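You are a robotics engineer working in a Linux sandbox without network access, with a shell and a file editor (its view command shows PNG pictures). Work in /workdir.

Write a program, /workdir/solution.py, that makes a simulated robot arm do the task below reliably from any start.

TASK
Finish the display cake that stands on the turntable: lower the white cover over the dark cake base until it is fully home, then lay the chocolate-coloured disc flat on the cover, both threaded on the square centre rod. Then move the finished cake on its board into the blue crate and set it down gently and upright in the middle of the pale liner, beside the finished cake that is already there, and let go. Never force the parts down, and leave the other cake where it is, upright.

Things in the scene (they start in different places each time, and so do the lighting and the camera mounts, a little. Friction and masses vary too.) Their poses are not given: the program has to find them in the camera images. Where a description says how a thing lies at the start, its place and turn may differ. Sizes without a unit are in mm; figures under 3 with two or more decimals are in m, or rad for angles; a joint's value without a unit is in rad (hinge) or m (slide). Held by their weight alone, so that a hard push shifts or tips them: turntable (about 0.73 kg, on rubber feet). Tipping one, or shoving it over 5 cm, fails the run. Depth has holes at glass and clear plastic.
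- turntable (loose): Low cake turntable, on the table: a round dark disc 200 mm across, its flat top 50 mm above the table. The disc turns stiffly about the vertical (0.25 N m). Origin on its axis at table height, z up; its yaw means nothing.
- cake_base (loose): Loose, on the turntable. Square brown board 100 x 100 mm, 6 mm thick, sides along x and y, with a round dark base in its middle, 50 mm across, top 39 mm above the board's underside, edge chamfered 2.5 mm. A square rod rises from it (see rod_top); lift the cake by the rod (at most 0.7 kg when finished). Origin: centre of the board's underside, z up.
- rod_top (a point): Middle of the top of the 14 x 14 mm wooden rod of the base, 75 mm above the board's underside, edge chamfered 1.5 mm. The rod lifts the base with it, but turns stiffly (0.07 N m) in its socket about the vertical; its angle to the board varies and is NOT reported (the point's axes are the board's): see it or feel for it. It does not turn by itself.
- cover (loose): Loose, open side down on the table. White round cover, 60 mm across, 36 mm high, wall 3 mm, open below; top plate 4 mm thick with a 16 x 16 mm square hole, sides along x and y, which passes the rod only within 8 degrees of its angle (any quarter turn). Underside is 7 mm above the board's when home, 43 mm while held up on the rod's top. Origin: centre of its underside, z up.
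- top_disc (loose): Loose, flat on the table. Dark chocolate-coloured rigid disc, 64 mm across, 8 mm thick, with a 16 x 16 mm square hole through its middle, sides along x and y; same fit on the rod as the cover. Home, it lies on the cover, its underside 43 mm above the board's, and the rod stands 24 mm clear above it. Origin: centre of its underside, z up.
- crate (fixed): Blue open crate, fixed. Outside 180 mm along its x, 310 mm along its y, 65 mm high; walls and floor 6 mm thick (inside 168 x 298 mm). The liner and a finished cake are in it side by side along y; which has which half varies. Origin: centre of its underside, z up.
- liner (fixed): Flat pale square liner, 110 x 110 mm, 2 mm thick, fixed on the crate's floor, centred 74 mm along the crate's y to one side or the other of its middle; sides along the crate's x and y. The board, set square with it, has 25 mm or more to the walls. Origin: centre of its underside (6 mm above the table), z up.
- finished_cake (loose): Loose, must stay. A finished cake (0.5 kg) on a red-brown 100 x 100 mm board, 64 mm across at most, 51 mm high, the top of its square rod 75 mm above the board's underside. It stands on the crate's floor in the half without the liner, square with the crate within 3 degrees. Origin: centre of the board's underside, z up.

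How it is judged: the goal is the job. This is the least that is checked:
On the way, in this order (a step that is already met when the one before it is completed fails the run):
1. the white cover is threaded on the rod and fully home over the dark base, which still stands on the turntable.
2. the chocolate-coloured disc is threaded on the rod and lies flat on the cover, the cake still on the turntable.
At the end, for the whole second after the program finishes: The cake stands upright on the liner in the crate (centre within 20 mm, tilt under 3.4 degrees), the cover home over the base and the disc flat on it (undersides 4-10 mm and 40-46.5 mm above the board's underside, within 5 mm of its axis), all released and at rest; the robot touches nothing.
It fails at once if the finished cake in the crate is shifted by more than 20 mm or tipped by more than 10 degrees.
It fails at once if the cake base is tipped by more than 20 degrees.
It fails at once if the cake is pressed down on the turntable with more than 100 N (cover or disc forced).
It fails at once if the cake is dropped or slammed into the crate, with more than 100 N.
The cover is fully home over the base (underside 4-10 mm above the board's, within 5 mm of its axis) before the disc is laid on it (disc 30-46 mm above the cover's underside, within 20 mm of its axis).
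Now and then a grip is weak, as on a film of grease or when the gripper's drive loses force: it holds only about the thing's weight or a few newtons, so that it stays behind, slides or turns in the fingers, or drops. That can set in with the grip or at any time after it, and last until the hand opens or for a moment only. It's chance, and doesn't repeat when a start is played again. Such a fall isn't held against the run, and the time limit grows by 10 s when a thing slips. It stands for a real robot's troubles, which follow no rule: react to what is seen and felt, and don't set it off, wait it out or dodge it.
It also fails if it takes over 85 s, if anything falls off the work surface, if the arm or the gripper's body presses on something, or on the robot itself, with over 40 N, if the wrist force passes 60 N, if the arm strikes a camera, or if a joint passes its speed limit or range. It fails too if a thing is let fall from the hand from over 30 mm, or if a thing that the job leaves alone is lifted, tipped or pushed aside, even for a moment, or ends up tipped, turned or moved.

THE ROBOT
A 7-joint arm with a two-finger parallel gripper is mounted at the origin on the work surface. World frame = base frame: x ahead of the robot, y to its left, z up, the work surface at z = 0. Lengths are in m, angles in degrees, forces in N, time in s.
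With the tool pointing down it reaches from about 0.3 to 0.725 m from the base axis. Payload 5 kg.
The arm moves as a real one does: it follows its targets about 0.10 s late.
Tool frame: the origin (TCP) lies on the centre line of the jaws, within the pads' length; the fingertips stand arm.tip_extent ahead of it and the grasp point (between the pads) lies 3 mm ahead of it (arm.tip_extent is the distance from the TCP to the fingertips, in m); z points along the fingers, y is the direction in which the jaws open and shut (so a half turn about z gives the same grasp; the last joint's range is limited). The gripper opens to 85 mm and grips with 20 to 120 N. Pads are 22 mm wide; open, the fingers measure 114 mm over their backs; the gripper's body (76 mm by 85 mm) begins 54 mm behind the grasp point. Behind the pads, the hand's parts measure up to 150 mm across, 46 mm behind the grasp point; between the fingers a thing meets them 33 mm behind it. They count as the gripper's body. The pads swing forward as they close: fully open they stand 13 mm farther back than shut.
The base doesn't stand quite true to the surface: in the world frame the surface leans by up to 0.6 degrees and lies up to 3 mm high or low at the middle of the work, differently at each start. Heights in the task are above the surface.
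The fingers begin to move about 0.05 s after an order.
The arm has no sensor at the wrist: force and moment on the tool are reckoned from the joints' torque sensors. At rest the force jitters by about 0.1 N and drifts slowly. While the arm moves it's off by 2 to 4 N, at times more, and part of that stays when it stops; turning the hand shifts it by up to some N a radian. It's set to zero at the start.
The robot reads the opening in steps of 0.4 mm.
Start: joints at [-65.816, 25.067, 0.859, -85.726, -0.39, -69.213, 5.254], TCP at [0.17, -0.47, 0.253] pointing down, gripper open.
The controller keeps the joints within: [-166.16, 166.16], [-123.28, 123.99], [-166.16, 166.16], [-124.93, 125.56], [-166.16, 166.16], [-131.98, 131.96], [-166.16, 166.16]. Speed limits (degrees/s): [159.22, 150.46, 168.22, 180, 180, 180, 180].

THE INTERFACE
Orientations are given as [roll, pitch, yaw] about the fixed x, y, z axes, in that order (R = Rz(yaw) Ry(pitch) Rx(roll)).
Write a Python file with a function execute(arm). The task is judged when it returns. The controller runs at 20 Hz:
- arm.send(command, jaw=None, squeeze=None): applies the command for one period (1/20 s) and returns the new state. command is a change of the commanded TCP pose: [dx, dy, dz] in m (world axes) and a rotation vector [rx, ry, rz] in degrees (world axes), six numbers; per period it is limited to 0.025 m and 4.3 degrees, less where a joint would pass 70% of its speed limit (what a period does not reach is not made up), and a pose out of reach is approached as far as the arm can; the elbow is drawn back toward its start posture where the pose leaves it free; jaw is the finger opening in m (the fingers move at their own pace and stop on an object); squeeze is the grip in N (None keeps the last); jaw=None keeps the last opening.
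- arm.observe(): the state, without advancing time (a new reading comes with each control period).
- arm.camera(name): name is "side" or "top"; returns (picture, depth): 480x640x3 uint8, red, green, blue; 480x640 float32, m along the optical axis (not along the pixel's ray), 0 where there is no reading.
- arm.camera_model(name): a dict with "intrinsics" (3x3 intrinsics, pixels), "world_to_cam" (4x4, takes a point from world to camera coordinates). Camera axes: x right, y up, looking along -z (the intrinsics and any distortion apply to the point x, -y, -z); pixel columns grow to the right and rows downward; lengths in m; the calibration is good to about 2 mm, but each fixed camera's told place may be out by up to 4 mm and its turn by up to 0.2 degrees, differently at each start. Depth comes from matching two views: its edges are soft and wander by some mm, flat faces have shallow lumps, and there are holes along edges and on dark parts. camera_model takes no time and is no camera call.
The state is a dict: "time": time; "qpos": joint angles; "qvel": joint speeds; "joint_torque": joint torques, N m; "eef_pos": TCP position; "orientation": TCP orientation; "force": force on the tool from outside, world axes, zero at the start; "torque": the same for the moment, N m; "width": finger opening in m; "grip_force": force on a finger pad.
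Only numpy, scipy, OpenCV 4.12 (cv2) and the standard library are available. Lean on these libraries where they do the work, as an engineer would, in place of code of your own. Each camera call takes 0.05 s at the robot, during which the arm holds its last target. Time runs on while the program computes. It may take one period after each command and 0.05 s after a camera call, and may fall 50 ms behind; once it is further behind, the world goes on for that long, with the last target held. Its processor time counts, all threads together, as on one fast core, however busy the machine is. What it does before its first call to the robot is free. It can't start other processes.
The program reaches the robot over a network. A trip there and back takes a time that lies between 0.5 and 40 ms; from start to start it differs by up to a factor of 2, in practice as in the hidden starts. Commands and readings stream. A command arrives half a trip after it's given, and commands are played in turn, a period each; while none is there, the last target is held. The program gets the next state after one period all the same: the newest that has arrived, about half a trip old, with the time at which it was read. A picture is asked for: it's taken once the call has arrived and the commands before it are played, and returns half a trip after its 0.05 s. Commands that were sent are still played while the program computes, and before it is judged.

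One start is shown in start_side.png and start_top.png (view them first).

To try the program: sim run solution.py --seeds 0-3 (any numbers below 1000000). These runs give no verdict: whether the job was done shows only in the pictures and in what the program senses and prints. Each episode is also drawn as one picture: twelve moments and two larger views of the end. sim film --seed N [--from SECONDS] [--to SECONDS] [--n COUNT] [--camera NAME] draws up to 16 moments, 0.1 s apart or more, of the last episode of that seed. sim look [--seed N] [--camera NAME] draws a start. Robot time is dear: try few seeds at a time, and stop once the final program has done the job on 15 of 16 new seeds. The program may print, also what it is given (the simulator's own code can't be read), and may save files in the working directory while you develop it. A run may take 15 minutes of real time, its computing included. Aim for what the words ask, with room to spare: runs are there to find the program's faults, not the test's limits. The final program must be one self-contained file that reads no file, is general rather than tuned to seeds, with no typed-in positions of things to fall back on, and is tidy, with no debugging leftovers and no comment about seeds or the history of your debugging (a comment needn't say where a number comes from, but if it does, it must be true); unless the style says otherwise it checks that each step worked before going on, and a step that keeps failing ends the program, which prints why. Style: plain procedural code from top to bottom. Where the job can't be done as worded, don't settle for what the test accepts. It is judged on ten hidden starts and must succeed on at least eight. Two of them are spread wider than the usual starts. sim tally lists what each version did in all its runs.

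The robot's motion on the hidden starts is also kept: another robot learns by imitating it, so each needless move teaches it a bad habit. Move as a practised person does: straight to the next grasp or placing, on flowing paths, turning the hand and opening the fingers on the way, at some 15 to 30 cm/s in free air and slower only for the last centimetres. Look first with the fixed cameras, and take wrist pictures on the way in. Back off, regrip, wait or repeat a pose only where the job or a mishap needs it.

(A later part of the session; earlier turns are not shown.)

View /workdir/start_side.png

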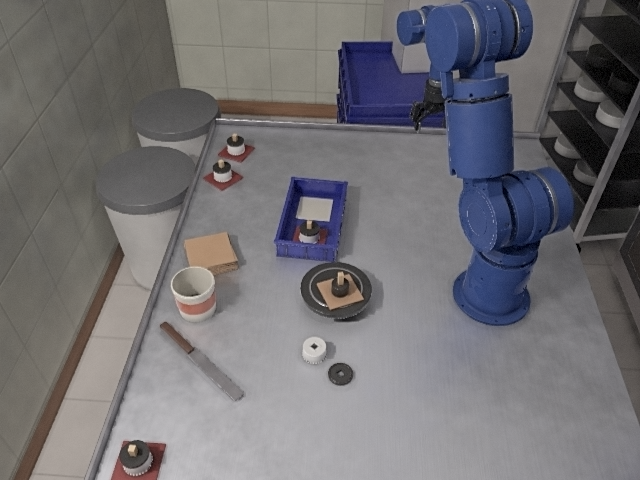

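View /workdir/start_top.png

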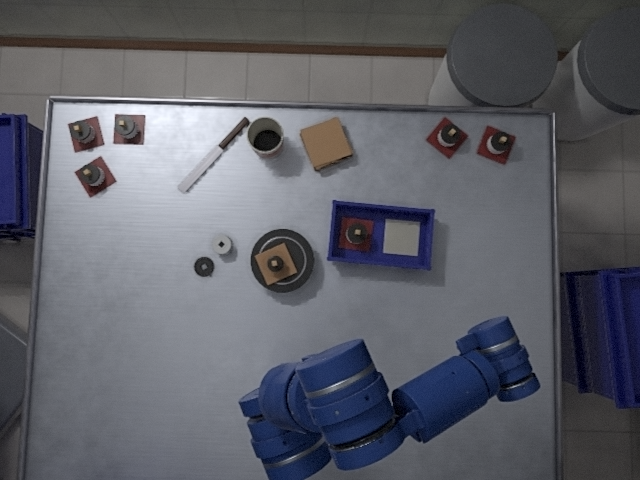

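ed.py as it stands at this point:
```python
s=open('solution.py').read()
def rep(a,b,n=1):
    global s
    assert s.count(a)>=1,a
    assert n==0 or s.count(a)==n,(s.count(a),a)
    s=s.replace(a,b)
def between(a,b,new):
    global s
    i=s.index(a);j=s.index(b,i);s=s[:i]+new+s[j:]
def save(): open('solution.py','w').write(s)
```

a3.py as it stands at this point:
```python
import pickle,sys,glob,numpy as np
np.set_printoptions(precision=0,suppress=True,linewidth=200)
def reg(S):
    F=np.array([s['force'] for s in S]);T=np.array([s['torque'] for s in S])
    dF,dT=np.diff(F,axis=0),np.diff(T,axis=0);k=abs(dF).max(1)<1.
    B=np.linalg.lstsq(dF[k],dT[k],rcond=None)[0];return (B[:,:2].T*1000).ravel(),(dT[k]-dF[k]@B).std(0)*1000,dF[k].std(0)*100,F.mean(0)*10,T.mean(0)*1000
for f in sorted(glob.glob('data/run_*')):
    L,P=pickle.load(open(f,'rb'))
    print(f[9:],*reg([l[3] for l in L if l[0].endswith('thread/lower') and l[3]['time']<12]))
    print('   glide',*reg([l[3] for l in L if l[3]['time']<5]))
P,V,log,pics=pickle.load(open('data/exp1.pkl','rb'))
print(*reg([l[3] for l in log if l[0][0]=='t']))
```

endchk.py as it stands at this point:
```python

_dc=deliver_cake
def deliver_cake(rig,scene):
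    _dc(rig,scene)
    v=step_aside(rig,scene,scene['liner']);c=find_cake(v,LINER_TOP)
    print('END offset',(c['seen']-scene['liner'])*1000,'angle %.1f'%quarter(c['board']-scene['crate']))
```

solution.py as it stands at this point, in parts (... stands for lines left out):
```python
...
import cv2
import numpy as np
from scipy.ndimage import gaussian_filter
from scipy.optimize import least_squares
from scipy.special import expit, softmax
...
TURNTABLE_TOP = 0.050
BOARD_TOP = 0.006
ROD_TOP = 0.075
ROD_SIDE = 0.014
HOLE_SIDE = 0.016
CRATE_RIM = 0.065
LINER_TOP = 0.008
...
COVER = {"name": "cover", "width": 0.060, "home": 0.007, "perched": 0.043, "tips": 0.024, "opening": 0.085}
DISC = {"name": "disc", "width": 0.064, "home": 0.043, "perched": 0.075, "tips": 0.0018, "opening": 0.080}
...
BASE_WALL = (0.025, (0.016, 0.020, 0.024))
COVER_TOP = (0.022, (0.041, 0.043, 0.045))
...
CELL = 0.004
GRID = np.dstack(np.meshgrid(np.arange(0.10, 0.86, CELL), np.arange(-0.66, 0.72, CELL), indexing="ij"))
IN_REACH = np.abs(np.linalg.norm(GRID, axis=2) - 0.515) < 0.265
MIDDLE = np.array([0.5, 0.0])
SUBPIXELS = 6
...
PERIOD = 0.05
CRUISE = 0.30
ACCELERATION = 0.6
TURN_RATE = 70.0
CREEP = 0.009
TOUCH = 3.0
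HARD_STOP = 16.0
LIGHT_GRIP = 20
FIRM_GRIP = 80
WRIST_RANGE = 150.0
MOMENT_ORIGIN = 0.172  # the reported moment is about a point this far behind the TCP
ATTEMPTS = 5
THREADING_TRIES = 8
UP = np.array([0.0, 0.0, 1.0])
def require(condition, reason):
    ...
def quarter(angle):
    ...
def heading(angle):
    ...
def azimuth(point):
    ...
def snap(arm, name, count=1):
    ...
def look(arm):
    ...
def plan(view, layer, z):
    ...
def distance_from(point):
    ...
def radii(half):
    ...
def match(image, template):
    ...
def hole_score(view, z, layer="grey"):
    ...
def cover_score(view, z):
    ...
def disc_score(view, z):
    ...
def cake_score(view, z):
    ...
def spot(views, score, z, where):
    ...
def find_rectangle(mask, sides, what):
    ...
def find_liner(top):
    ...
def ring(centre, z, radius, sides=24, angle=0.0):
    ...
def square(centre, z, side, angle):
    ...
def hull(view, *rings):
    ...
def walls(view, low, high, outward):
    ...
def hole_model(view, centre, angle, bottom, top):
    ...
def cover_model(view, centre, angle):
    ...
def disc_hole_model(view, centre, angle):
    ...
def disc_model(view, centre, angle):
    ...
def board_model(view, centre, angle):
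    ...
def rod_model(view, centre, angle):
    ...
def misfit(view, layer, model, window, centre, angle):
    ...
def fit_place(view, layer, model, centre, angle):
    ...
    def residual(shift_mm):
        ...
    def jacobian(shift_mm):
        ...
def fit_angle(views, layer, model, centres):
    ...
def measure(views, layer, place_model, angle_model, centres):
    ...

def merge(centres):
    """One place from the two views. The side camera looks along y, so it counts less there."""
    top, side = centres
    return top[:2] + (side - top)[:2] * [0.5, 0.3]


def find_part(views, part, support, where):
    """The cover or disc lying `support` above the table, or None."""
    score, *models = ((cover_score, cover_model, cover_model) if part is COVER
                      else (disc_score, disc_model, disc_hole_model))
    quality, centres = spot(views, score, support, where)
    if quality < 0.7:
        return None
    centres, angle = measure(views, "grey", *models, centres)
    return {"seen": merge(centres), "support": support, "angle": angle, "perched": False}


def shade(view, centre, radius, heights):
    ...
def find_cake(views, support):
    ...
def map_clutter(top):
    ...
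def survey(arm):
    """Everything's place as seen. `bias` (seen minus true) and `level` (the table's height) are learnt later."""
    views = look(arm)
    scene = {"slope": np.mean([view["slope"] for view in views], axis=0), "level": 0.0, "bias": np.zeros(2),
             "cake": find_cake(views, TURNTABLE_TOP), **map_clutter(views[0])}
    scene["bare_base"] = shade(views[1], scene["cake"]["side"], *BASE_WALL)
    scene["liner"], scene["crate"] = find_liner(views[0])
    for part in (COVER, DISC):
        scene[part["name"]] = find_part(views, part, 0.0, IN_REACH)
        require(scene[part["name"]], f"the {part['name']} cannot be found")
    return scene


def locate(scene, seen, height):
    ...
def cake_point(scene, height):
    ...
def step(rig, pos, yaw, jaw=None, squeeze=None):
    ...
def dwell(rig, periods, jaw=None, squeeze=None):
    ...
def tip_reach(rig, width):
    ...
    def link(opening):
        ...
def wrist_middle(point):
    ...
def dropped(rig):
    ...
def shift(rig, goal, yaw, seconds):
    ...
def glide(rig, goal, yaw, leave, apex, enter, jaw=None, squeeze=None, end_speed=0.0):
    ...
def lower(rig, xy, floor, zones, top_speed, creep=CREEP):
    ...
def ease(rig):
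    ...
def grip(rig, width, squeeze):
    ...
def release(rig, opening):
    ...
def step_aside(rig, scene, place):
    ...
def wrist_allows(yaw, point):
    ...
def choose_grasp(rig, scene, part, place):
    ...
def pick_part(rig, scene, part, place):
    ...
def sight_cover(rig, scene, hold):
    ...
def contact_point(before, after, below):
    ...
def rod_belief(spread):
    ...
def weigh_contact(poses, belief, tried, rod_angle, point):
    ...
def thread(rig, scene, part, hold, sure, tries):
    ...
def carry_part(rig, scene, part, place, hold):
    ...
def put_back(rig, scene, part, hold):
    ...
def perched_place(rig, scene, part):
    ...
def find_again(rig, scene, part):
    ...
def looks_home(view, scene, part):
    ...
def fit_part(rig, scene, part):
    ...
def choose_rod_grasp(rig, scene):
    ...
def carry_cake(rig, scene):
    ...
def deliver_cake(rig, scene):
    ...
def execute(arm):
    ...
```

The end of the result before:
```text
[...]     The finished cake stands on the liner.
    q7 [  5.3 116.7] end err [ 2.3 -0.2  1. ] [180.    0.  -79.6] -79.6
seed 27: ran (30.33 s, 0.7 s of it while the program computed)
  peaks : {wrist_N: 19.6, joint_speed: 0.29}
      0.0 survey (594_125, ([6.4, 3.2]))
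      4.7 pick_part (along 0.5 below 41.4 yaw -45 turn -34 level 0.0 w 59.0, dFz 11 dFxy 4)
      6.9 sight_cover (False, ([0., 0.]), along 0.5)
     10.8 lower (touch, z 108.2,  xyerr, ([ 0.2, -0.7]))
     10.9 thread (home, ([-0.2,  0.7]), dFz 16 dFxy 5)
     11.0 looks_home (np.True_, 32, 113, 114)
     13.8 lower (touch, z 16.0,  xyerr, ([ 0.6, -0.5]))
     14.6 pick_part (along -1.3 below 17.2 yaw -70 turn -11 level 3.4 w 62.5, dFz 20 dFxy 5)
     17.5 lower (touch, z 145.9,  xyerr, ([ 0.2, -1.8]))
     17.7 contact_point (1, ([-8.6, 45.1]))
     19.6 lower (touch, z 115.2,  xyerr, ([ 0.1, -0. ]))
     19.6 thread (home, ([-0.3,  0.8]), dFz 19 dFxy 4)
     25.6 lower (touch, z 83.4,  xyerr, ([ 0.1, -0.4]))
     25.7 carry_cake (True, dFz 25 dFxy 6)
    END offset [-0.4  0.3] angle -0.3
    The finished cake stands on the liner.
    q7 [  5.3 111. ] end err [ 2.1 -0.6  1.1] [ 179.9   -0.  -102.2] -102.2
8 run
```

```bash
cd /workdir; python3 - <<'E'
import ed
from ed import rep,between,save
rep('def find_part(views, part, support, where):','def find_part(views, part, support, where, least=0.8):')
rep('''above the table, or None."""''','''above the table; None if nothing scores `least`."""''')
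rep('quality < 0.7:','quality < least:')
rep('part, 0.0, IN_REACH)\n','part, 0.0, IN_REACH, least=0.7)\n')
rep('''    place = find_part(views, part, 0.0, IN_REACH & (distance > 0.09) & (distance_from(scene["liner"]) > 0.06)) \\
        or find_part(views, part, TURNTABLE_TOP + BOARD_TOP / 2, (distance > 0.045) & (distance < 0.12))
    if place:
        return place
''','''    place = (find_part(views, part, 0.0, IN_REACH & (distance > 0.09))
             or find_part(views, part, TURNTABLE_TOP + BOARD_TOP / 2, (distance > 0.045) & (distance < 0.12)))
    if place:
        return place
    # On the rod, the cover makes the cake's middle lighter than the board; the disc makes it darker.
''')
save()
E
python3 -m pyflakes solution.py 2>/dev/null; awk 'length>120' solution.py; wc -l solution.py; sed -n '1,50p;285,900p' solution.py
```

```text
829 solution.py
"""Thread the cover and the disc on the cake's rod, then carry the cake into the crate.

The two fixed cameras locate everything once. The last millimetres are done by touch: where a part
lands on the rod instead of passing it, the point of contact shows which way to move.
Lengths are in m, angles in degrees, forces in N. A part's position is the centre of its underside.
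"""
import cv2
import numpy as np
from scipy.ndimage import gaussian_filter
from scipy.optimize import least_squares
from scipy.special import expit, softmax

# The things.
TURNTABLE_TOP = 0.050
BOARD_TOP = 0.006
ROD_TOP = 0.075
ROD_SIDE = 0.014
HOLE_SIDE = 0.016
CRATE_RIM = 0.065
LINER_TOP = 0.008
# home and perched: the part's underside above the board's, fully down and held up on the rod's top.
# tips: the fingertips above the part's underside when it is gripped.
COVER = {"name": "cover", "width": 0.060, "home": 0.007, "perched": 0.043, "tips": 0.024, "opening": 0.085}
DISC = {"name": "disc", "width": 0.064, "home": 0.043, "perched": 0.075, "tips": 0.0018, "opening": 0.080}
# Radius and heights of surfaces whose brightness shows whether the next part covers them.
BASE_WALL = (0.025, (0.016, 0.020, 0.024))
COVER_TOP = (0.022, (0.041, 0.043, 0.045))

# Plan views of the work surface.
CELL = 0.004
GRID = np.dstack(np.meshgrid(np.arange(0.10, 0.86, CELL), np.arange(-0.66, 0.72, CELL), indexing="ij"))
IN_REACH = np.abs(np.linalg.norm(GRID, axis=2) - 0.515) < 0.265
MIDDLE = np.array([0.5, 0.0])
SUBPIXELS = 6

# Motion and touch.
PERIOD = 0.05
CRUISE = 0.30
ACCELERATION = 0.6
TURN_RATE = 70.0
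CREEP = 0.009
TOUCH = 3.0
HARD_STOP = 16.0
LIGHT_GRIP = 20
FIRM_GRIP = 80
WRIST_RANGE = 150.0
MOMENT_ORIGIN = 0.172  # the reported moment is about a point this far behind the TCP
ATTEMPTS = 5
THREADING_TRIES = 8
UP = np.array([0.0, 0.0, 1.0])

def fit_angle(views, layer, model, centres):
    """A square's angle, from the phase of the misfit over a quarter turn; the clearer view counts more."""
    angles = np.arange(0, 90, 11.25)
    vote = 0
    for view, centre in zip(views, centres):
        window = model(view, centre, 0.0)[0]
        costs = [np.sum(misfit(view, layer, model, window, centre, angle) ** 2) + 1e-6 for angle in angles]
        phasor = -np.log(costs) @ np.exp(4j * np.radians(angles))
        vote += phasor * abs(phasor)
    return np.degrees(np.angle(vote)) / 4


def measure(views, layer, place_model, angle_model, centres):
    """The refined place in each view, and the angle."""
    for _ in range(2):
        angle = fit_angle(views, layer, angle_model, centres)
        centres = [fit_place(view, layer, place_model, centre, angle) for view, centre in zip(views, centres)]
    return centres, fit_angle(views, layer, angle_model, centres)


def merge(centres):
    """One place from the two views. The side camera looks along y, so it counts less there."""
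    top, side = centres
    return top[:2] + (side - top)[:2] * [0.5, 0.3]


def find_part(views, part, support, where, least=0.8):
    """The cover or disc lying `support` above the table; None if nothing scores `least`."""
    score, *models = ((cover_score, cover_model, cover_model) if part is COVER
                      else (disc_score, disc_model, disc_hole_model))
    quality, centres = spot(views, score, support, where)
    if quality < least:
        return None
    centres, angle = measure(views, "grey", *models, centres)
    return {"seen": merge(centres), "support": support, "angle": angle, "perched": False}


def shade(view, centre, radius, heights):
    """The picture's brightness on the camera's side of a cylinder about a cake's axis."""
    towards = azimuth(view["eye"] - centre)
    points = np.array([np.r_[centre[:2] + radius * heading(towards + angle), centre[2] + height, 1]
                       for angle in (-30, -15, 0, 15, 30) for height in heights])
    cols, rows, scale = view["matrix"] @ points.T
    return np.median(view["grey"][np.int32(rows / scale + 0.5), np.int32(cols / scale + 0.5)])


def find_cake(views, support):
    quality, centres = spot(views, cake_score, support, IN_REACH)
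    require(quality > 0.55, "the cake cannot be found")
    centres, angle = measure(views, "brown", board_model, board_model, centres)
    centres[0] = fit_place(views[0], "grey", rod_model, centres[0], fit_angle(views[:1], "grey", rod_model, centres))
    return {"seen": merge(centres), "side": centres[1], "support": support, "board": angle,
            "rod": fit_angle(views, "grey", rod_model, centres)}


def map_clutter(top):
    """Heights of what stands on the table, and outlines, which also show things too flat for the depth."""
    outlines = cv2.morphologyEx(np.log(plan(top, "grey", 0.0) + 20), cv2.MORPH_GRADIENT, np.ones((3, 3)))
    return {"relief": plan(top, "relief", 0.045), "outlines": outlines > 0.12}


def survey(arm):
    """Everything's place as seen. `bias` (seen minus true) and `level` (the table's height) are learnt later."""
    views = look(arm)
    scene = {"slope": np.mean([view["slope"] for view in views], axis=0), "level": 0.0, "bias": np.zeros(2),
             "cake": find_cake(views, TURNTABLE_TOP), **map_clutter(views[0])}
    scene["bare_base"] = shade(views[1], scene["cake"]["side"], *BASE_WALL)
    scene["liner"], scene["crate"] = find_liner(views[0])
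    for part in (COVER, DISC):
        scene[part["name"]] = find_part(views, part, 0.0, IN_REACH, least=0.7)
        require(scene[part["name"]], f"the {part['name']} cannot be found")
    return scene


def locate(scene, seen, height):
    """The robot's coordinates of a point `height` above the table at a place that the cameras saw."""
    xy = seen - scene["bias"]
    return np.r_[xy, scene["level"] + scene["slope"] @ (xy - MIDDLE) + height]


def cake_point(scene, height):
    return locate(scene, scene["cake"]["seen"], scene["cake"]["support"] + height)


# ---------------------------------------------------------------- moving
# `rig` holds the arm, the commanded pose (the tool always points down) and the latest state.

def step(rig, pos, yaw, jaw=None, squeeze=None):
    rig["state"] = rig["arm"].send([*(pos - rig["pos"]), 0, 0, yaw - rig["yaw"]], jaw=jaw, squeeze=squeeze)
    rig["pos"], rig["yaw"] = np.array(pos), yaw
    return rig["state"]


def dwell(rig, periods, jaw=None, squeeze=None):
    for _ in range(periods):
        step(rig, rig["pos"], rig["yaw"], jaw, squeeze)
    return rig["state"]


def tip_reach(rig, width):
    """From the TCP to the fingertips; the pads swing forward on their links as they close."""
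    def link(opening):
        return np.sqrt(0.0575 ** 2 - (opening / 2 - 0.0055) ** 2)
    return rig["arm"].tip_extent + link(width) - link(0.0)


def wrist_middle(point):
    """The yaw at which the last joint is near the middle of its range with the hand over a point."""
    return azimuth(point) + 12


def dropped(rig):
    """Whether the load has left the fingers. For the heavy cake the pads' force tells this soonest."""
    if rig["held"] is None:
        return False
    state = rig["state"]
    return state["width"] < rig["held"] - 0.008 or (rig["held"] == ROD_SIDE and state["grip_force"] < 1)


def shift(rig, goal, yaw, seconds):
    """A short straight move."""
    start, start_yaw = rig["pos"], rig["yaw"]
    count = int(np.ceil(max(seconds, 1.6 * abs(yaw - start_yaw) / TURN_RATE) / PERIOD))
    for done in (1 - np.cos(np.pi * np.arange(1, count + 1) / count)) / 2:
        step(rig, start + done * (goal - start), start_yaw + done * (yaw - start_yaw))


def glide(rig, goal, yaw, leave, apex, enter, jaw=None, squeeze=None, end_speed=0.0):
    """One flowing move: straight up to height `leave`, round the base in an arch as high as `apex`,
    straight down from height `enter`. The hand turns in the arch. `squeeze` is applied only after
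    lift-off, as squeezing drives the pads forward. False if the load is lost on the way."""
    start = rig["pos"]
    leave, enter = max(leave, start[2]), max(enter, goal[2])
    apex = max(apex, leave, enter)
    t = np.linspace(0, 1, 150)[1:]
    progress = np.r_[0, 0 * t, t ** 2 / 2, 1 - (1 - t) ** 2 / 2, 1 + 0 * t]
    z = np.r_[start[2], start[2] + (leave - start[2]) * t, apex - (apex - leave) * (1 - t) ** 2,
              apex - (apex - enter) * t ** 2, enter + (goal[2] - enter) * t]
    radius = np.interp(progress, [0, 1], [np.hypot(*start[:2]), np.hypot(*goal[:2])])
    sweep = np.interp(progress, [0, 1], [azimuth(start), azimuth(goal)])
    path = np.c_[(radius * heading(sweep)).T, z, rig["yaw"] + (yaw - rig["yaw"]) * progress]

    # Time the path, counting a turn as the distance that takes equally long.
    scaled = path * [1, 1, 1, CRUISE / TURN_RATE]
    lengths = np.r_[0, np.cumsum(np.linalg.norm(np.diff(scaled, axis=0), axis=1))]
    s = np.linspace(0, lengths[-1], 300)
    path, scaled = (np.stack([np.interp(s, lengths, column) for column in p.T], axis=1) for p in (path, scaled))
    tangent = np.gradient(scaled, s, axis=0)
    bend = np.linalg.norm(np.gradient(tangent, s, axis=0), axis=1)
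    rate = np.maximum(np.linalg.norm(tangent[:, :3], axis=1), abs(tangent[:, 3]))
    squared = np.minimum((CRUISE / rate) ** 2, 2 * ACCELERATION / (bend + 1e-6))
    squared[[0, -1]] = 0, end_speed ** 2
    squared = np.minimum.accumulate(squared - 2 * ACCELERATION * s) + 2 * ACCELERATION * s
    squared = np.minimum.accumulate((squared + ACCELERATION * s)[::-1])[::-1] - ACCELERATION * s
    speed = np.sqrt(np.maximum(squared, 0))
    times = np.r_[0, np.cumsum(2 * np.diff(s) / (speed[1:] + speed[:-1]))]

    for clock in np.linspace(0, times[-1], int(np.ceil(times[-1] / PERIOD)) + 1)[1:]:
        pose, previous = np.array([np.interp(clock, times, column) for column in path.T]), rig["pos"]
        lifted = rig["state"]["eef_pos"][2] > start[2] + 0.004
        step(rig, pose[:3], pose[3], jaw, squeeze if lifted else None)
        if dropped(rig):
            # Brake, and stay above whatever fell.
            stride, height = rig["pos"] - previous, max(rig["pos"][2], rig["state"]["eef_pos"][2] + 0.005)
            for share in (0.8, 0.6, 0.4, 0.2):
                step(rig, np.r_[(rig["pos"] + share * stride)[:2], min(height, rig["pos"][2] + 0.02)], rig["yaw"])
            return False
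    return True


def lower(rig, xy, floor, zones, top_speed, creep=CREEP):
    """Go down over xy until something is touched, creeping within the (low, high) zones of height.
    Returns the states from just before the touch; None on reaching `floor` or losing the load."""
    history = [rig["state"]] * 6
    speed = 0.03
    while rig["pos"][2] > floor and not dropped(rig):
        room = min([max(rig["pos"][2] - high, 0) for low, high in zones if rig["state"]["eef_pos"][2] > low])
        speed = min(speed + 0.015, top_speed, creep + 6 * room)
        sideways = np.clip(xy - rig["pos"][:2], -0.002, 0.002)
        state = step(rig, rig["pos"] + np.r_[sideways, -speed * PERIOD], rig["yaw"])
        if state["force"][2] - np.median([past["force"][2] for past in history[-6:]]) > TOUCH:
            return history[-5:-1]
        history.append(state)
    return None


def ease(rig):
    """After a touch, take back the lead that the command has on the arm."""
    step(rig, np.r_[rig["pos"][:2], rig["state"]["eef_pos"][2] + 0.001], rig["yaw"])


def grip(rig, width, squeeze):
    """Close on a thing of the given width. Returns the TCP's position when the pads met it, or None."""
    for _ in range(25):
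        state = dwell(rig, 1, max(width - 0.02, 0), squeeze)
        if state["width"] < width - 0.008 or (state["grip_force"] > 5 and state["width"] < width + 0.007):
            break
    if abs(dwell(rig, 1)["width"] - width) > 0.007:
        return None
    rig["held"] = width
    return state["eef_pos"]


def release(rig, opening):
    rig["held"] = None
    wanted = min(rig["state"]["width"] + 0.008, opening - 0.002)
    for _ in range(15):
        if dwell(rig, 1, opening, LIGHT_GRIP)["width"] > wanted:
            break


def step_aside(rig, scene, place):
    """Move the empty arm out of both cameras' view of a place and all that lies left of it, and look."""
    goal = np.r_[0.48 * heading(max(azimuth(place) - 38, -72)), 0.25]
    yaw = np.clip(rig["yaw"], wrist_middle(goal) - WRIST_RANGE, wrist_middle(goal) + WRIST_RANGE)
    glide(rig, goal, yaw, 0.17, 0.25, 0.25, jaw=0.085)
    return look(rig["arm"])


# ---------------------------------------------------------------- the cover and the disc

def wrist_allows(yaw, point):
    return abs(yaw - wrist_middle(point)) < WRIST_RANGE


def choose_grasp(rig, scene, part, place):
    """The hand's yaw for picking a part up, and the turn that then squares its hole with the rod."""
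    around = abs(distance_from(place["seen"]) - 0.088) < 0.042
    offsets, heights = GRID[around] - place["seen"], scene["relief"][around] - place["support"]
    half_span = np.where(heights > 0.06, 0.075, 0.057)
    rod = scene["cake"]["rod"]
    options = []
    for yaw in np.arange(-220.0, 220.0, 5.0):
        gaps = np.hypot(np.maximum(abs(offsets @ heading(yaw + 90)) - half_span, 0),
                        np.maximum(abs(offsets @ heading(yaw)) - 0.02, 0))
        crowding = -8000 * gaps[heights > 0.022].min(initial=0.025)
        if part is DISC:
            crowding += 3 * np.sum(scene["outlines"][around] & (gaps < 0.012))
        for turn in quarter(rod - place["angle"]) + np.array([-90, 0, 90]):
            if not (wrist_allows(yaw, place["seen"]) and wrist_allows(yaw + turn, scene["cake"]["seen"])):
                continue
            cost = crowding + abs(turn) + 0.1 * abs(yaw - rig["yaw"]) + 0.3 * abs(quarter(yaw + turn - rod))
            if part is COVER:
                # With the jaws along x the side camera sees the hole between the fingers.
                cost += 3 * max(abs((yaw + turn) % 180 - 90) - 15, 0)
            else:
                # Errors cancel best if the disc is laid down the way the cover was.
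                cost += 0.5 * abs((yaw + turn - rig["yaw"] + 90) % 180 - 90)
            options.append((cost, yaw, turn))
    return min(options)[1:]


def pick_part(rig, scene, part, place):
    """Grip a part. Returns how it sits in the hand, or None if the fingers close on nothing."""
    centre = locate(scene, place["seen"], place["support"])
    goal = centre + UP * (part["tips"] + tip_reach(rig, part["width"]))
    rod_top = cake_point(scene, ROD_TOP)[2]
    if place["perched"]:
        yaw, turn = place["yaw"], 0.0
    else:
        yaw, turn = choose_grasp(rig, scene, part, place)
    arch = (rod_top + 0.005, rod_top + 0.06, centre[2] + 0.05)

    error = 0.0
    if np.hypot(*(goal - rig["pos"])[:2]) < 0.01 and place["perched"]:
        shift(rig, goal, yaw, 0.6)
    elif part is COVER or place["perched"]:
        glide(rig, goal, yaw, *arch, jaw=part["opening"])
    else:
        # The disc is so thin that the surface under it has to be felt with the fingertips.
        expected = centre[2] + tip_reach(rig, part["opening"])
        glide(rig, np.r_[centre[:2], expected + 0.014], yaw, *arch, jaw=part["opening"], end_speed=0.05)
        if not lower(rig, centre[:2], expected - 0.012, [(-1, expected + 0.0045)], 0.05, creep=0.007):
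            return None
        error = rig["state"]["eef_pos"][2] - expected
        goal[2] += error
        for extra in (0.002, 0.002, 0, 0, 0, 0, 0, 0, 0, 0):
            if step(rig, goal + UP * extra, yaw)["eef_pos"][2] > goal[2] - 0.0025 and not extra:
                break

    tcp = grip(rig, part["width"], LIGHT_GRIP)
    if tcp is None:
        return None
    if place["support"] == 0:
        scene["level"] += error
    # The jaws centre the part between them, but not along the pads.
    return {"along": (centre - tcp)[:2] @ heading(yaw), "below": tcp[2] - centre[2] - error, "turn": turn,
            "yaw": yaw}


def sight_cover(rig, scene, hold):
    """See the held cover over the rod and learn the cameras' bias from it. False if it is not as expected."""
    dwell(rig, 2)
    view = snap(rig["arm"], "side")
    tcp = rig["arm"].observe()["eef_pos"]
    cake, pads = scene["cake"], heading(rig["yaw"])
    expected = tcp + np.r_[hold["along"] * pads, -hold["below"]] - cake_point(scene, 0) + cake["side"]
    view["unshaded"] = view["grey"] / (cv2.morphologyEx(view["grey"], cv2.MORPH_CLOSE, np.ones((7, 7))) + 1)
    scores = hole_score(view, expected[2], "unshaded") * (distance_from(expected) < 0.02)
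    if scores.max() < 0.5:
        return False
    rough = np.r_[GRID[np.unravel_index(scores.argmax(), scores.shape)], expected[2]]
    error = (fit_place(view, "unshaded", cover_model, rough, cake["rod"]) - expected)[:2]

    # Unknowns: the bias, and the error in the cover's seen place along the pads.
    effect = np.c_[np.eye(2) - np.outer(pads, heading(hold["yaw"])), pads]
    prior = np.diag([0.003, 0.003, 0.001]) ** 2
    weighted = np.linalg.solve(effect @ prior @ effect.T + np.diag([0.0006, 0.001]) ** 2, error)
    if error @ weighted > 16:
        return False
    correction = prior @ effect.T @ weighted
    scene["bias"] += correction[:2]
    hold["along"] += correction[2] - correction[:2] @ heading(hold["yaw"])
    return True


def contact_point(before, after, below):
    """The load gained between two lists of states, and where it acts in a plane `below` the TCP."""
    force, moment = (np.mean([state[key] for state in after], axis=0)
                     - np.mean([state[key] for state in before], axis=0) for key in ("force", "torque"))
    moment += np.cross(UP * (MOMENT_ORIGIN + below), force)
    return force[2], np.array([-moment[1], moment[0]]) / max(force[2], 1.0)


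def rod_belief(spread):
    """A grid of the rod's possible offsets (x, y, turn) from where it is expected, and their weights."""
    steps = np.linspace(-0.012, 0.012, 25)
    poses = np.stack(np.meshgrid(steps, steps, np.arange(-45.0, 45.0, 5.0), indexing="ij"), axis=-1)
    shifted, turned = np.sum((poses[..., :2] / spread) ** 2, axis=-1), (poses[..., 2] / 6) ** 2
    return poses, (1 + shifted / 4) ** -3 * ((1 + turned / 4) ** -2.5 + 0.03)


def weigh_contact(poses, belief, tried, rod_angle, point):
    """Update the belief after the hole, at offset `tried`, was stopped by the rod at `point` from its centre."""
    corner_angles = rod_angle + poses[..., 2:] + np.array([45, 135, 225, 315])
    corners = (poses[..., :2] - tried[:2])[..., None, :] \
        + ROD_SIDE / np.sqrt(2) * np.moveaxis(heading(corner_angles), 0, -1)
    hole_axes = heading(rod_angle + tried[2] + np.array([0, 90]))
    overlap = np.abs(corners @ hole_axes).max(axis=-1) - HOLE_SIDE / 2
    stopped = expit((overlap.max(axis=-1) - 0.0011) / 0.0003)
    bearing = np.sum(softmax(overlap / 0.0008, axis=-1)[..., None] * corners, axis=-2)
    agrees = np.exp(-np.sum((bearing - point) ** 2, axis=-1) / (2 * 0.0045 ** 2)) + 0.03
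    return gaussian_filter(belief * stopped * agrees, 0.3, mode=("constant", "constant", "wrap"))


def thread(rig, scene, part, hold, sure, tries):
    """Lower the held part over the rod. Returns "home", "slid" (in the fingers), "lost" or "blocked"."""
    cake = scene["cake"]
    rod, yaw = cake_point(scene, 0), rig["yaw"]
    entry = rod[2] + part["perched"] + hold["below"]
    margin = 0.004 if sure else 0.015
    poses, belief = rod_belief(0.002 if sure else 0.003)
    aim, unloaded = np.zeros(3), None
    while True:
        offset = hold["along"] * heading(rig["yaw"])
        home = entry - part["perched"] + part["home"]
        zones = [(min(entry, rig["state"]["eef_pos"][2]) - 0.003, entry + margin), (-1, home + margin)]
        before = lower(rig, rod[:2] + aim[:2] - offset, home - 0.005, zones, 0.025 if unloaded else 0.04)
        if before is None:
            return "lost" if dropped(rig) else "slid"
        tcp = rig["state"]["eef_pos"]
        if tcp[2] < home + margin + 0.003:
            ease(rig)
            if tcp[2] < home - 0.003:
                return "slid"
            scene["bias"] = cake["seen"] - tcp[:2] - offset
            cake["rod"] += aim[2]
            return "home"

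        # The rod's chamfer may yet guide the part in: carry on unless the load stays high.
        unloaded = unloaded or before
        if contact_point(unloaded, [rig["state"]], 0)[0] > HARD_STOP - TOUCH or tcp[2] - rig["pos"][2] > 0.003:
            ease(rig)
        else:
            dwell(rig, 1)
        readings = [dwell(rig, 1) for _ in range(2)]
        load, point = contact_point(unloaded, readings, hold["below"] + part["perched"] - ROD_TOP)
        if load < HARD_STOP:
            continue
        if tcp[2] < entry - 0.008:
            return "slid"
        if tries == 1:
            return "blocked"

        # Lift off and try the pose that is now the most likely to pass.
        belief = weigh_contact(poses, belief, np.r_[tcp[:2] + offset - rod[:2], aim[2]], cake["rod"], point - offset)
        chance = gaussian_filter(belief, (1.3, 1.3, 1.5), mode=("constant", "constant", "wrap"))
        aim = poses[np.unravel_index(chance.argmax(), chance.shape)]
        entry, margin, unloaded, tries = max(tcp[2], entry - 0.002), 0.004, None, tries - 1
        shift(rig, np.r_[rig["pos"][:2], entry + 0.012], rig["yaw"], 0.2)
        offset = hold["along"] * heading(yaw + aim[2])
        shift(rig, np.r_[rod[:2] + aim[:2] - offset, entry + 0.012], yaw + aim[2], 0.3)


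def carry_part(rig, scene, part, place, hold):
    """Bring the held part to the rod and thread it. Returns what `thread` does, or "fell"."""
    if place["perched"]:
        # A part taken from the rod's top may sit askew, so it gets few tries before it is set down.
        shift(rig, rig["pos"] + UP * 0.016, rig["yaw"], 0.4)
        dwell(rig, 2, squeeze=FIRM_GRIP)
        return thread(rig, scene, part, hold, False, 3)
    yaw = rig["yaw"] + hold["turn"]
    over = cake_point(scene, ROD_TOP) + np.r_[-hold["along"] * heading(yaw), hold["below"]]
    arch = (rig["pos"][2] + 0.025, over[2] + 0.033, over[2] + 0.005)
    light_reach = tip_reach(rig, rig["state"]["width"])
    height, end_speed = (-0.008, 0.0) if part is COVER else (0.014, 0.04)
    if not glide(rig, over + UP * height, yaw, *arch, squeeze=FIRM_GRIP, end_speed=end_speed):
        return "fell"
    hold["below"] += tip_reach(rig, rig["state"]["width"]) - light_reach
    return thread(rig, scene, part, hold, part is DISC or sight_cover(rig, scene, hold), THREADING_TRIES)


def put_back(rig, scene, part, hold):
    """Set a badly held part down where it first lay."""
    rig["held"] = None
    place = scene[part["name"]]
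    rest = locate(scene, place["seen"], hold["below"])
    clear = cake_point(scene, ROD_TOP)[2] + hold["below"] + 0.02
    yaw = choose_grasp(rig, scene, part, place)[0]
    glide(rig, rest + UP * 0.035, yaw, clear, clear + 0.02, rest[2] + 0.06, end_speed=0.02)
    if lower(rig, rest[:2], rest[2] - 0.003, [(-1, rest[2] + 0.005)], 0.015):
        ease(rig)


def perched_place(rig, scene, part):
    cake = scene["cake"]
    yaw = np.clip(rig["yaw"], wrist_middle(cake["seen"]) - WRIST_RANGE, wrist_middle(cake["seen"]) + WRIST_RANGE)
    return {"seen": cake["seen"], "support": cake["support"] + part["perched"], "perched": True, "yaw": yaw}


def find_again(rig, scene, part):
    """Look for a part that got away: on the table, on the turntable, or on the rod."""
    cake = scene["cake"]
    views = step_aside(rig, scene, cake["seen"])
    scene.update(map_clutter(views[0]))
    seen = find_cake(views, TURNTABLE_TOP)
    cake.update(seen, rod=cake["rod"] + quarter(seen["board"] - cake["board"]))
    distance = distance_from(cake["seen"])
    place = (find_part(views, part, 0.0, IN_REACH & (distance > 0.09))
             or find_part(views, part, TURNTABLE_TOP + BOARD_TOP / 2, (distance > 0.045) & (distance < 0.12)))
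    if place:
        return place
    # On the rod, the cover makes the cake's middle lighter than the board; the disc makes it darker.
    middle = plan(views[0], "grey", TURNTABLE_TOP + 0.06)[abs(distance - 0.018) < 0.005]
    board = plan(views[0], "grey", TURNTABLE_TOP + BOARD_TOP)[abs(distance - 0.043) < 0.004]
    require((np.median(middle) > 0.9 * np.median(board)) == (part is COVER),
            f"the {part['name']} got away and cannot be found")
    return perched_place(rig, scene, part)


def looks_home(view, scene, part):
    """Whether the white cover now hides the dark base, or the dark disc the white cover."""
    centre = scene["cake"]["side"]
    wall = shade(view, centre, *BASE_WALL)
    return wall > 1.3 * scene["bare_base"] if part is COVER else shade(view, centre, *COVER_TOP) < 0.6 * wall


def fit_part(rig, scene, part):
    """Get the cover or the disc home on the rod, and let go of it."""
    place = scene[part["name"]]
    for _ in range(ATTEMPTS):
        hold = pick_part(rig, scene, part, place)
        outcome = carry_part(rig, scene, part, place, hold) if hold else "missed"
        if outcome == "blocked" or (outcome == "fell" and dwell(rig, 6)["width"] > part["width"] - 0.017):
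            put_back(rig, scene, part, hold)
        release(rig, DISC["opening"])
        if outcome == "home" and part is DISC:
            return  # Gripping the bare rod above it, which comes next, confirms this.
        if outcome in ("home", "slid", "lost") and looks_home(snap(rig["arm"], "side"), scene, part):
            return
        print(f"The {part['name']} is not home yet ({outcome}).")
        rod_was_bare = place["perched"] and not hold
        place = perched_place(rig, scene, part) if outcome in ("home", "slid") else find_again(rig, scene, part)
        if rod_was_bare and place["perched"]:
            return  # It is on the cake but not up on the rod's top, so it has slid home.
    raise RuntimeError(f"the {part['name']} could not be fitted in {ATTEMPTS} attempts")


# ---------------------------------------------------------------- the cake

def choose_rod_grasp(rig, scene):
    """The hand's yaw for gripping two flats of the rod, and the turn that squares the board with the crate."""
    cake, quarters = scene["cake"], np.arange(-180, 181, 90)
    options = [(abs(yaw - rig["yaw"]) + 0.5 * abs(turn), yaw, turn)
               for yaw in rig["yaw"] + quarter(cake["rod"] - rig["yaw"]) + quarters
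               for turn in quarter(scene["crate"] - cake["board"]) + quarters
               if wrist_allows(yaw, cake["seen"]) and wrist_allows(yaw + turn, scene["liner"])]
    return min(options)[1:]


def carry_cake(rig, scene):
    """Lift the cake by its rod and stand it on the liner. False if it slips out on the way."""
    yaw, turn = choose_rod_grasp(rig, scene)
    goal = cake_point(scene, DISC["home"] + 0.011 + tip_reach(rig, ROD_SIDE))
    if np.hypot(*(goal - rig["pos"])[:2]) < 0.015:
        shift(rig, goal, yaw, 0.4)
    else:
        glide(rig, goal, yaw, 0.17, 0.22, goal[2] + 0.06, jaw=0.05)
    tcp = grip(rig, ROD_SIDE, FIRM_GRIP)
    require(rig["state"]["width"] < 0.03, "the rod does not stand clear above the disc")
    if tcp is None:
        return False

    # Heights leave room for the rod to have slid down the whole length of the grip.
    below = tcp[2] - cake_point(scene, 0)[2]
    rest = locate(scene, scene["liner"], LINER_TOP + below)
    leave = tcp[2] + 0.015 if scene["cake"]["support"] == TURNTABLE_TOP else rest[2] + 0.08
    if not glide(rig, rest + UP * 0.022, yaw + turn, leave, rest[2] + 0.105, rest[2] + 0.065, end_speed=0.02):
        return False
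    if lower(rig, rest[:2], rest[2] - 0.006, [(-1, rest[2] + 0.003)], 0.015):
        ease(rig)
    return not dropped(rig)


def deliver_cake(rig, scene):
    for _ in range(ATTEMPTS):
        delivered = carry_cake(rig, scene)
        release(rig, 0.05)
        if delivered:
            shift(rig, rig["pos"] + UP * 0.07, rig["yaw"], 0.6)
            return
        print("The cake slipped out of the fingers.")
        views = step_aside(rig, scene, scene["liner"])
        rough = spot(views, cake_score, 0.03, IN_REACH)[1][0]
        height = np.median(plan(views[0], "relief", 0.03)[abs(distance_from(rough) - 0.043) < 0.005])
        in_crate = np.linalg.norm(rough[:2] - scene["liner"]) < 0.1
        scene["cake"] = find_cake(views, LINER_TOP if in_crate else TURNTABLE_TOP if height > 0.033 else 0.0)
        if np.linalg.norm(scene["cake"]["seen"] - scene["liner"]) < 0.01:
            return
    raise RuntimeError(f"the cake could not be carried in {ATTEMPTS} attempts")


def execute(arm):
    state = arm.observe()
    rig = {"arm": arm, "state": state, "pos": np.array(state["eef_pos"]), "yaw": state["orientation"][2],
           "held": None}
    try:
        scene = survey(arm)
        fit_part(rig, scene, COVER)
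        fit_part(rig, scene, DISC)
        deliver_cake(rig, scene)
        print("The finished cake stands on the liner.")
    except RuntimeError as reason:
        print(f"Stopped: {reason}.")
```

```bash
cd /workdir; python3 - <<'E'
import ed
from ed import rep,between,save
rep('step_aside(rig, scene, ','step_aside(rig, ',0)
rep('''        for extra in (0.002, 0.002, 0, 0, 0, 0, 0, 0, 0, 0):
            if step(rig, goal + UP * extra, yaw)["eef_pos"][2] > goal[2] - 0.0025 and not extra:
                break
''','''        # Rise by the pads' swing before closing; a brief overshoot frees the joints sooner.
        step(rig, goal + UP * 0.002, yaw)
        dwell(rig, 1)
        for _ in range(8):
            if step(rig, goal, yaw)["eef_pos"][2] > goal[2] - 0.0025:
                break
''')
rep('''    if lower(rig, rest[:2], rest[2] - 0.006, [(-1, rest[2] + 0.003)], 0.015):
        ease(rig)
''','''    while before := lower(rig, rest[:2], rest[2] - 0.006, [(-1, rest[2] + 0.003)], 0.015):
        ease(rig)
        if contact_point(before, [rig["state"]], 0)[0] > 2 * TOUCH:
            break  # The liner really bears the cake.
''')
rep('''    corners = (poses[..., :2] - tried[:2])[..., None, :] \\
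        + ROD_SIDE / np.sqrt(2) * np.moveaxis(heading(corner_angles), 0, -1)
''','''    corners = ROD_SIDE / np.sqrt(2) * np.moveaxis(heading(corner_angles), 0, -1)
    corners += (poses[..., :2] - tried[:2])[..., None, :]
''')
rep('''    """Lower the held part over the rod. Returns "home", "slid" (in the fingers), "lost" or "blocked"."""''','''    """Lower the held part over the rod, with more care unless `sure` of how it sits in the hand.
    Returns "home", "slid" (in the fingers), "lost" or "blocked"."""''')
rep('The two fixed cameras locate everything once.','The two fixed cameras locate everything first.')
save()
import pickle,glob,numpy as np
R=[]
for f in glob.glob('data/run_*'):
    L,_=pickle.load(open(f,'rb'))
    for tag in('carry_cake/lower','pick_part/lower'):
        z=[l[3]['force'][2] for l in L if l[0]==tag][:14];z=z[:1]*6+z
        if len(z)==20:R.append(max(z[i]-np.median(z[i-6:i]) for i in range(6,20)))
print(np.sort(R)[-6:],len(R))
E
sed -i 's/step_aside(rig,scene,/step_aside(rig,/' endchk.py
sim run solution.py --seeds 200-207 | sed 's/(forces.*limit)//'
```

```text
[0.93739557 1.01267608 1.0821486  1.09982121 1.15454987 1.30059521] 41
seed 200: ran (27.22 s, 0.99 s of it while the program computed)
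  peaks : {'wrist_N': 31.42, 'joint_speed': 0.31}
  printed:
    The finished cake stands on the liner.
seed 201: ran (29.04 s, 0.81 s of it while the program computed)
  peaks : {'wrist_N': 24.11, 'joint_speed': 0.33}
  printed:
    The finished cake stands on the liner.
seed 202: ran (27.46 s, 0.86 s of it while the program computed)
  peaks : {'wrist_N': 19.26, 'joint_speed': 0.23}
  printed:
    The finished cake stands on the liner.
seed 203: ran (30.78 s, 1.23 s of it while the program computed)
  peaks : {'wrist_N': 22.06, 'joint_speed': 0.3}
  printed:
    The finished cake stands on the liner.
seed 204: ran (25.49 s, 0.88 s of it while the program computed)
  peaks : {'wrist_N': 52.24, 'joint_speed': 0.3}
  printed:
    The finished cake stands on the liner.
seed 205: ran (30.84 s, 1.13 s of it while the program computed)
  peaks : {'wrist_N': 23.56, 'joint_speed': 0.31}
  printed:
    The finished cake stands on the liner.
seed 206: ran (27.31 s, 0.57 s of it while the program computed)
  peaks : {'wrist_N': 17.96, 'joint_speed': 0.34}
  printed:
    The finished cake stands on the liner.
seed 207: ran (25.82 s, 1.17 s of it while the program computed)
  peaks : {'wrist_N': 27.48, 'joint_speed': 0.34}
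  printed:
    The finished cake stands on the liner.
seed 200 drawn, picture: /workdir/pics/film_81_200.png
seed 201 drawn, picture: /workdir/pics/film_81_201.png
seed 202 drawn, picture: /workdir/pics/film_81_202.png
seed 203 drawn, picture: /workdir/pics/film_81_203.png
seed 204 drawn, picture: /workdir/pics/film_81_204.png
seed 205 drawn, picture: /workdir/pics/film_81_205.png
seed 206 drawn, picture: /workdir/pics/film_81_206.png
seed 207 drawn, picture: /workdir/pics/film_81_207.png
8 run
```

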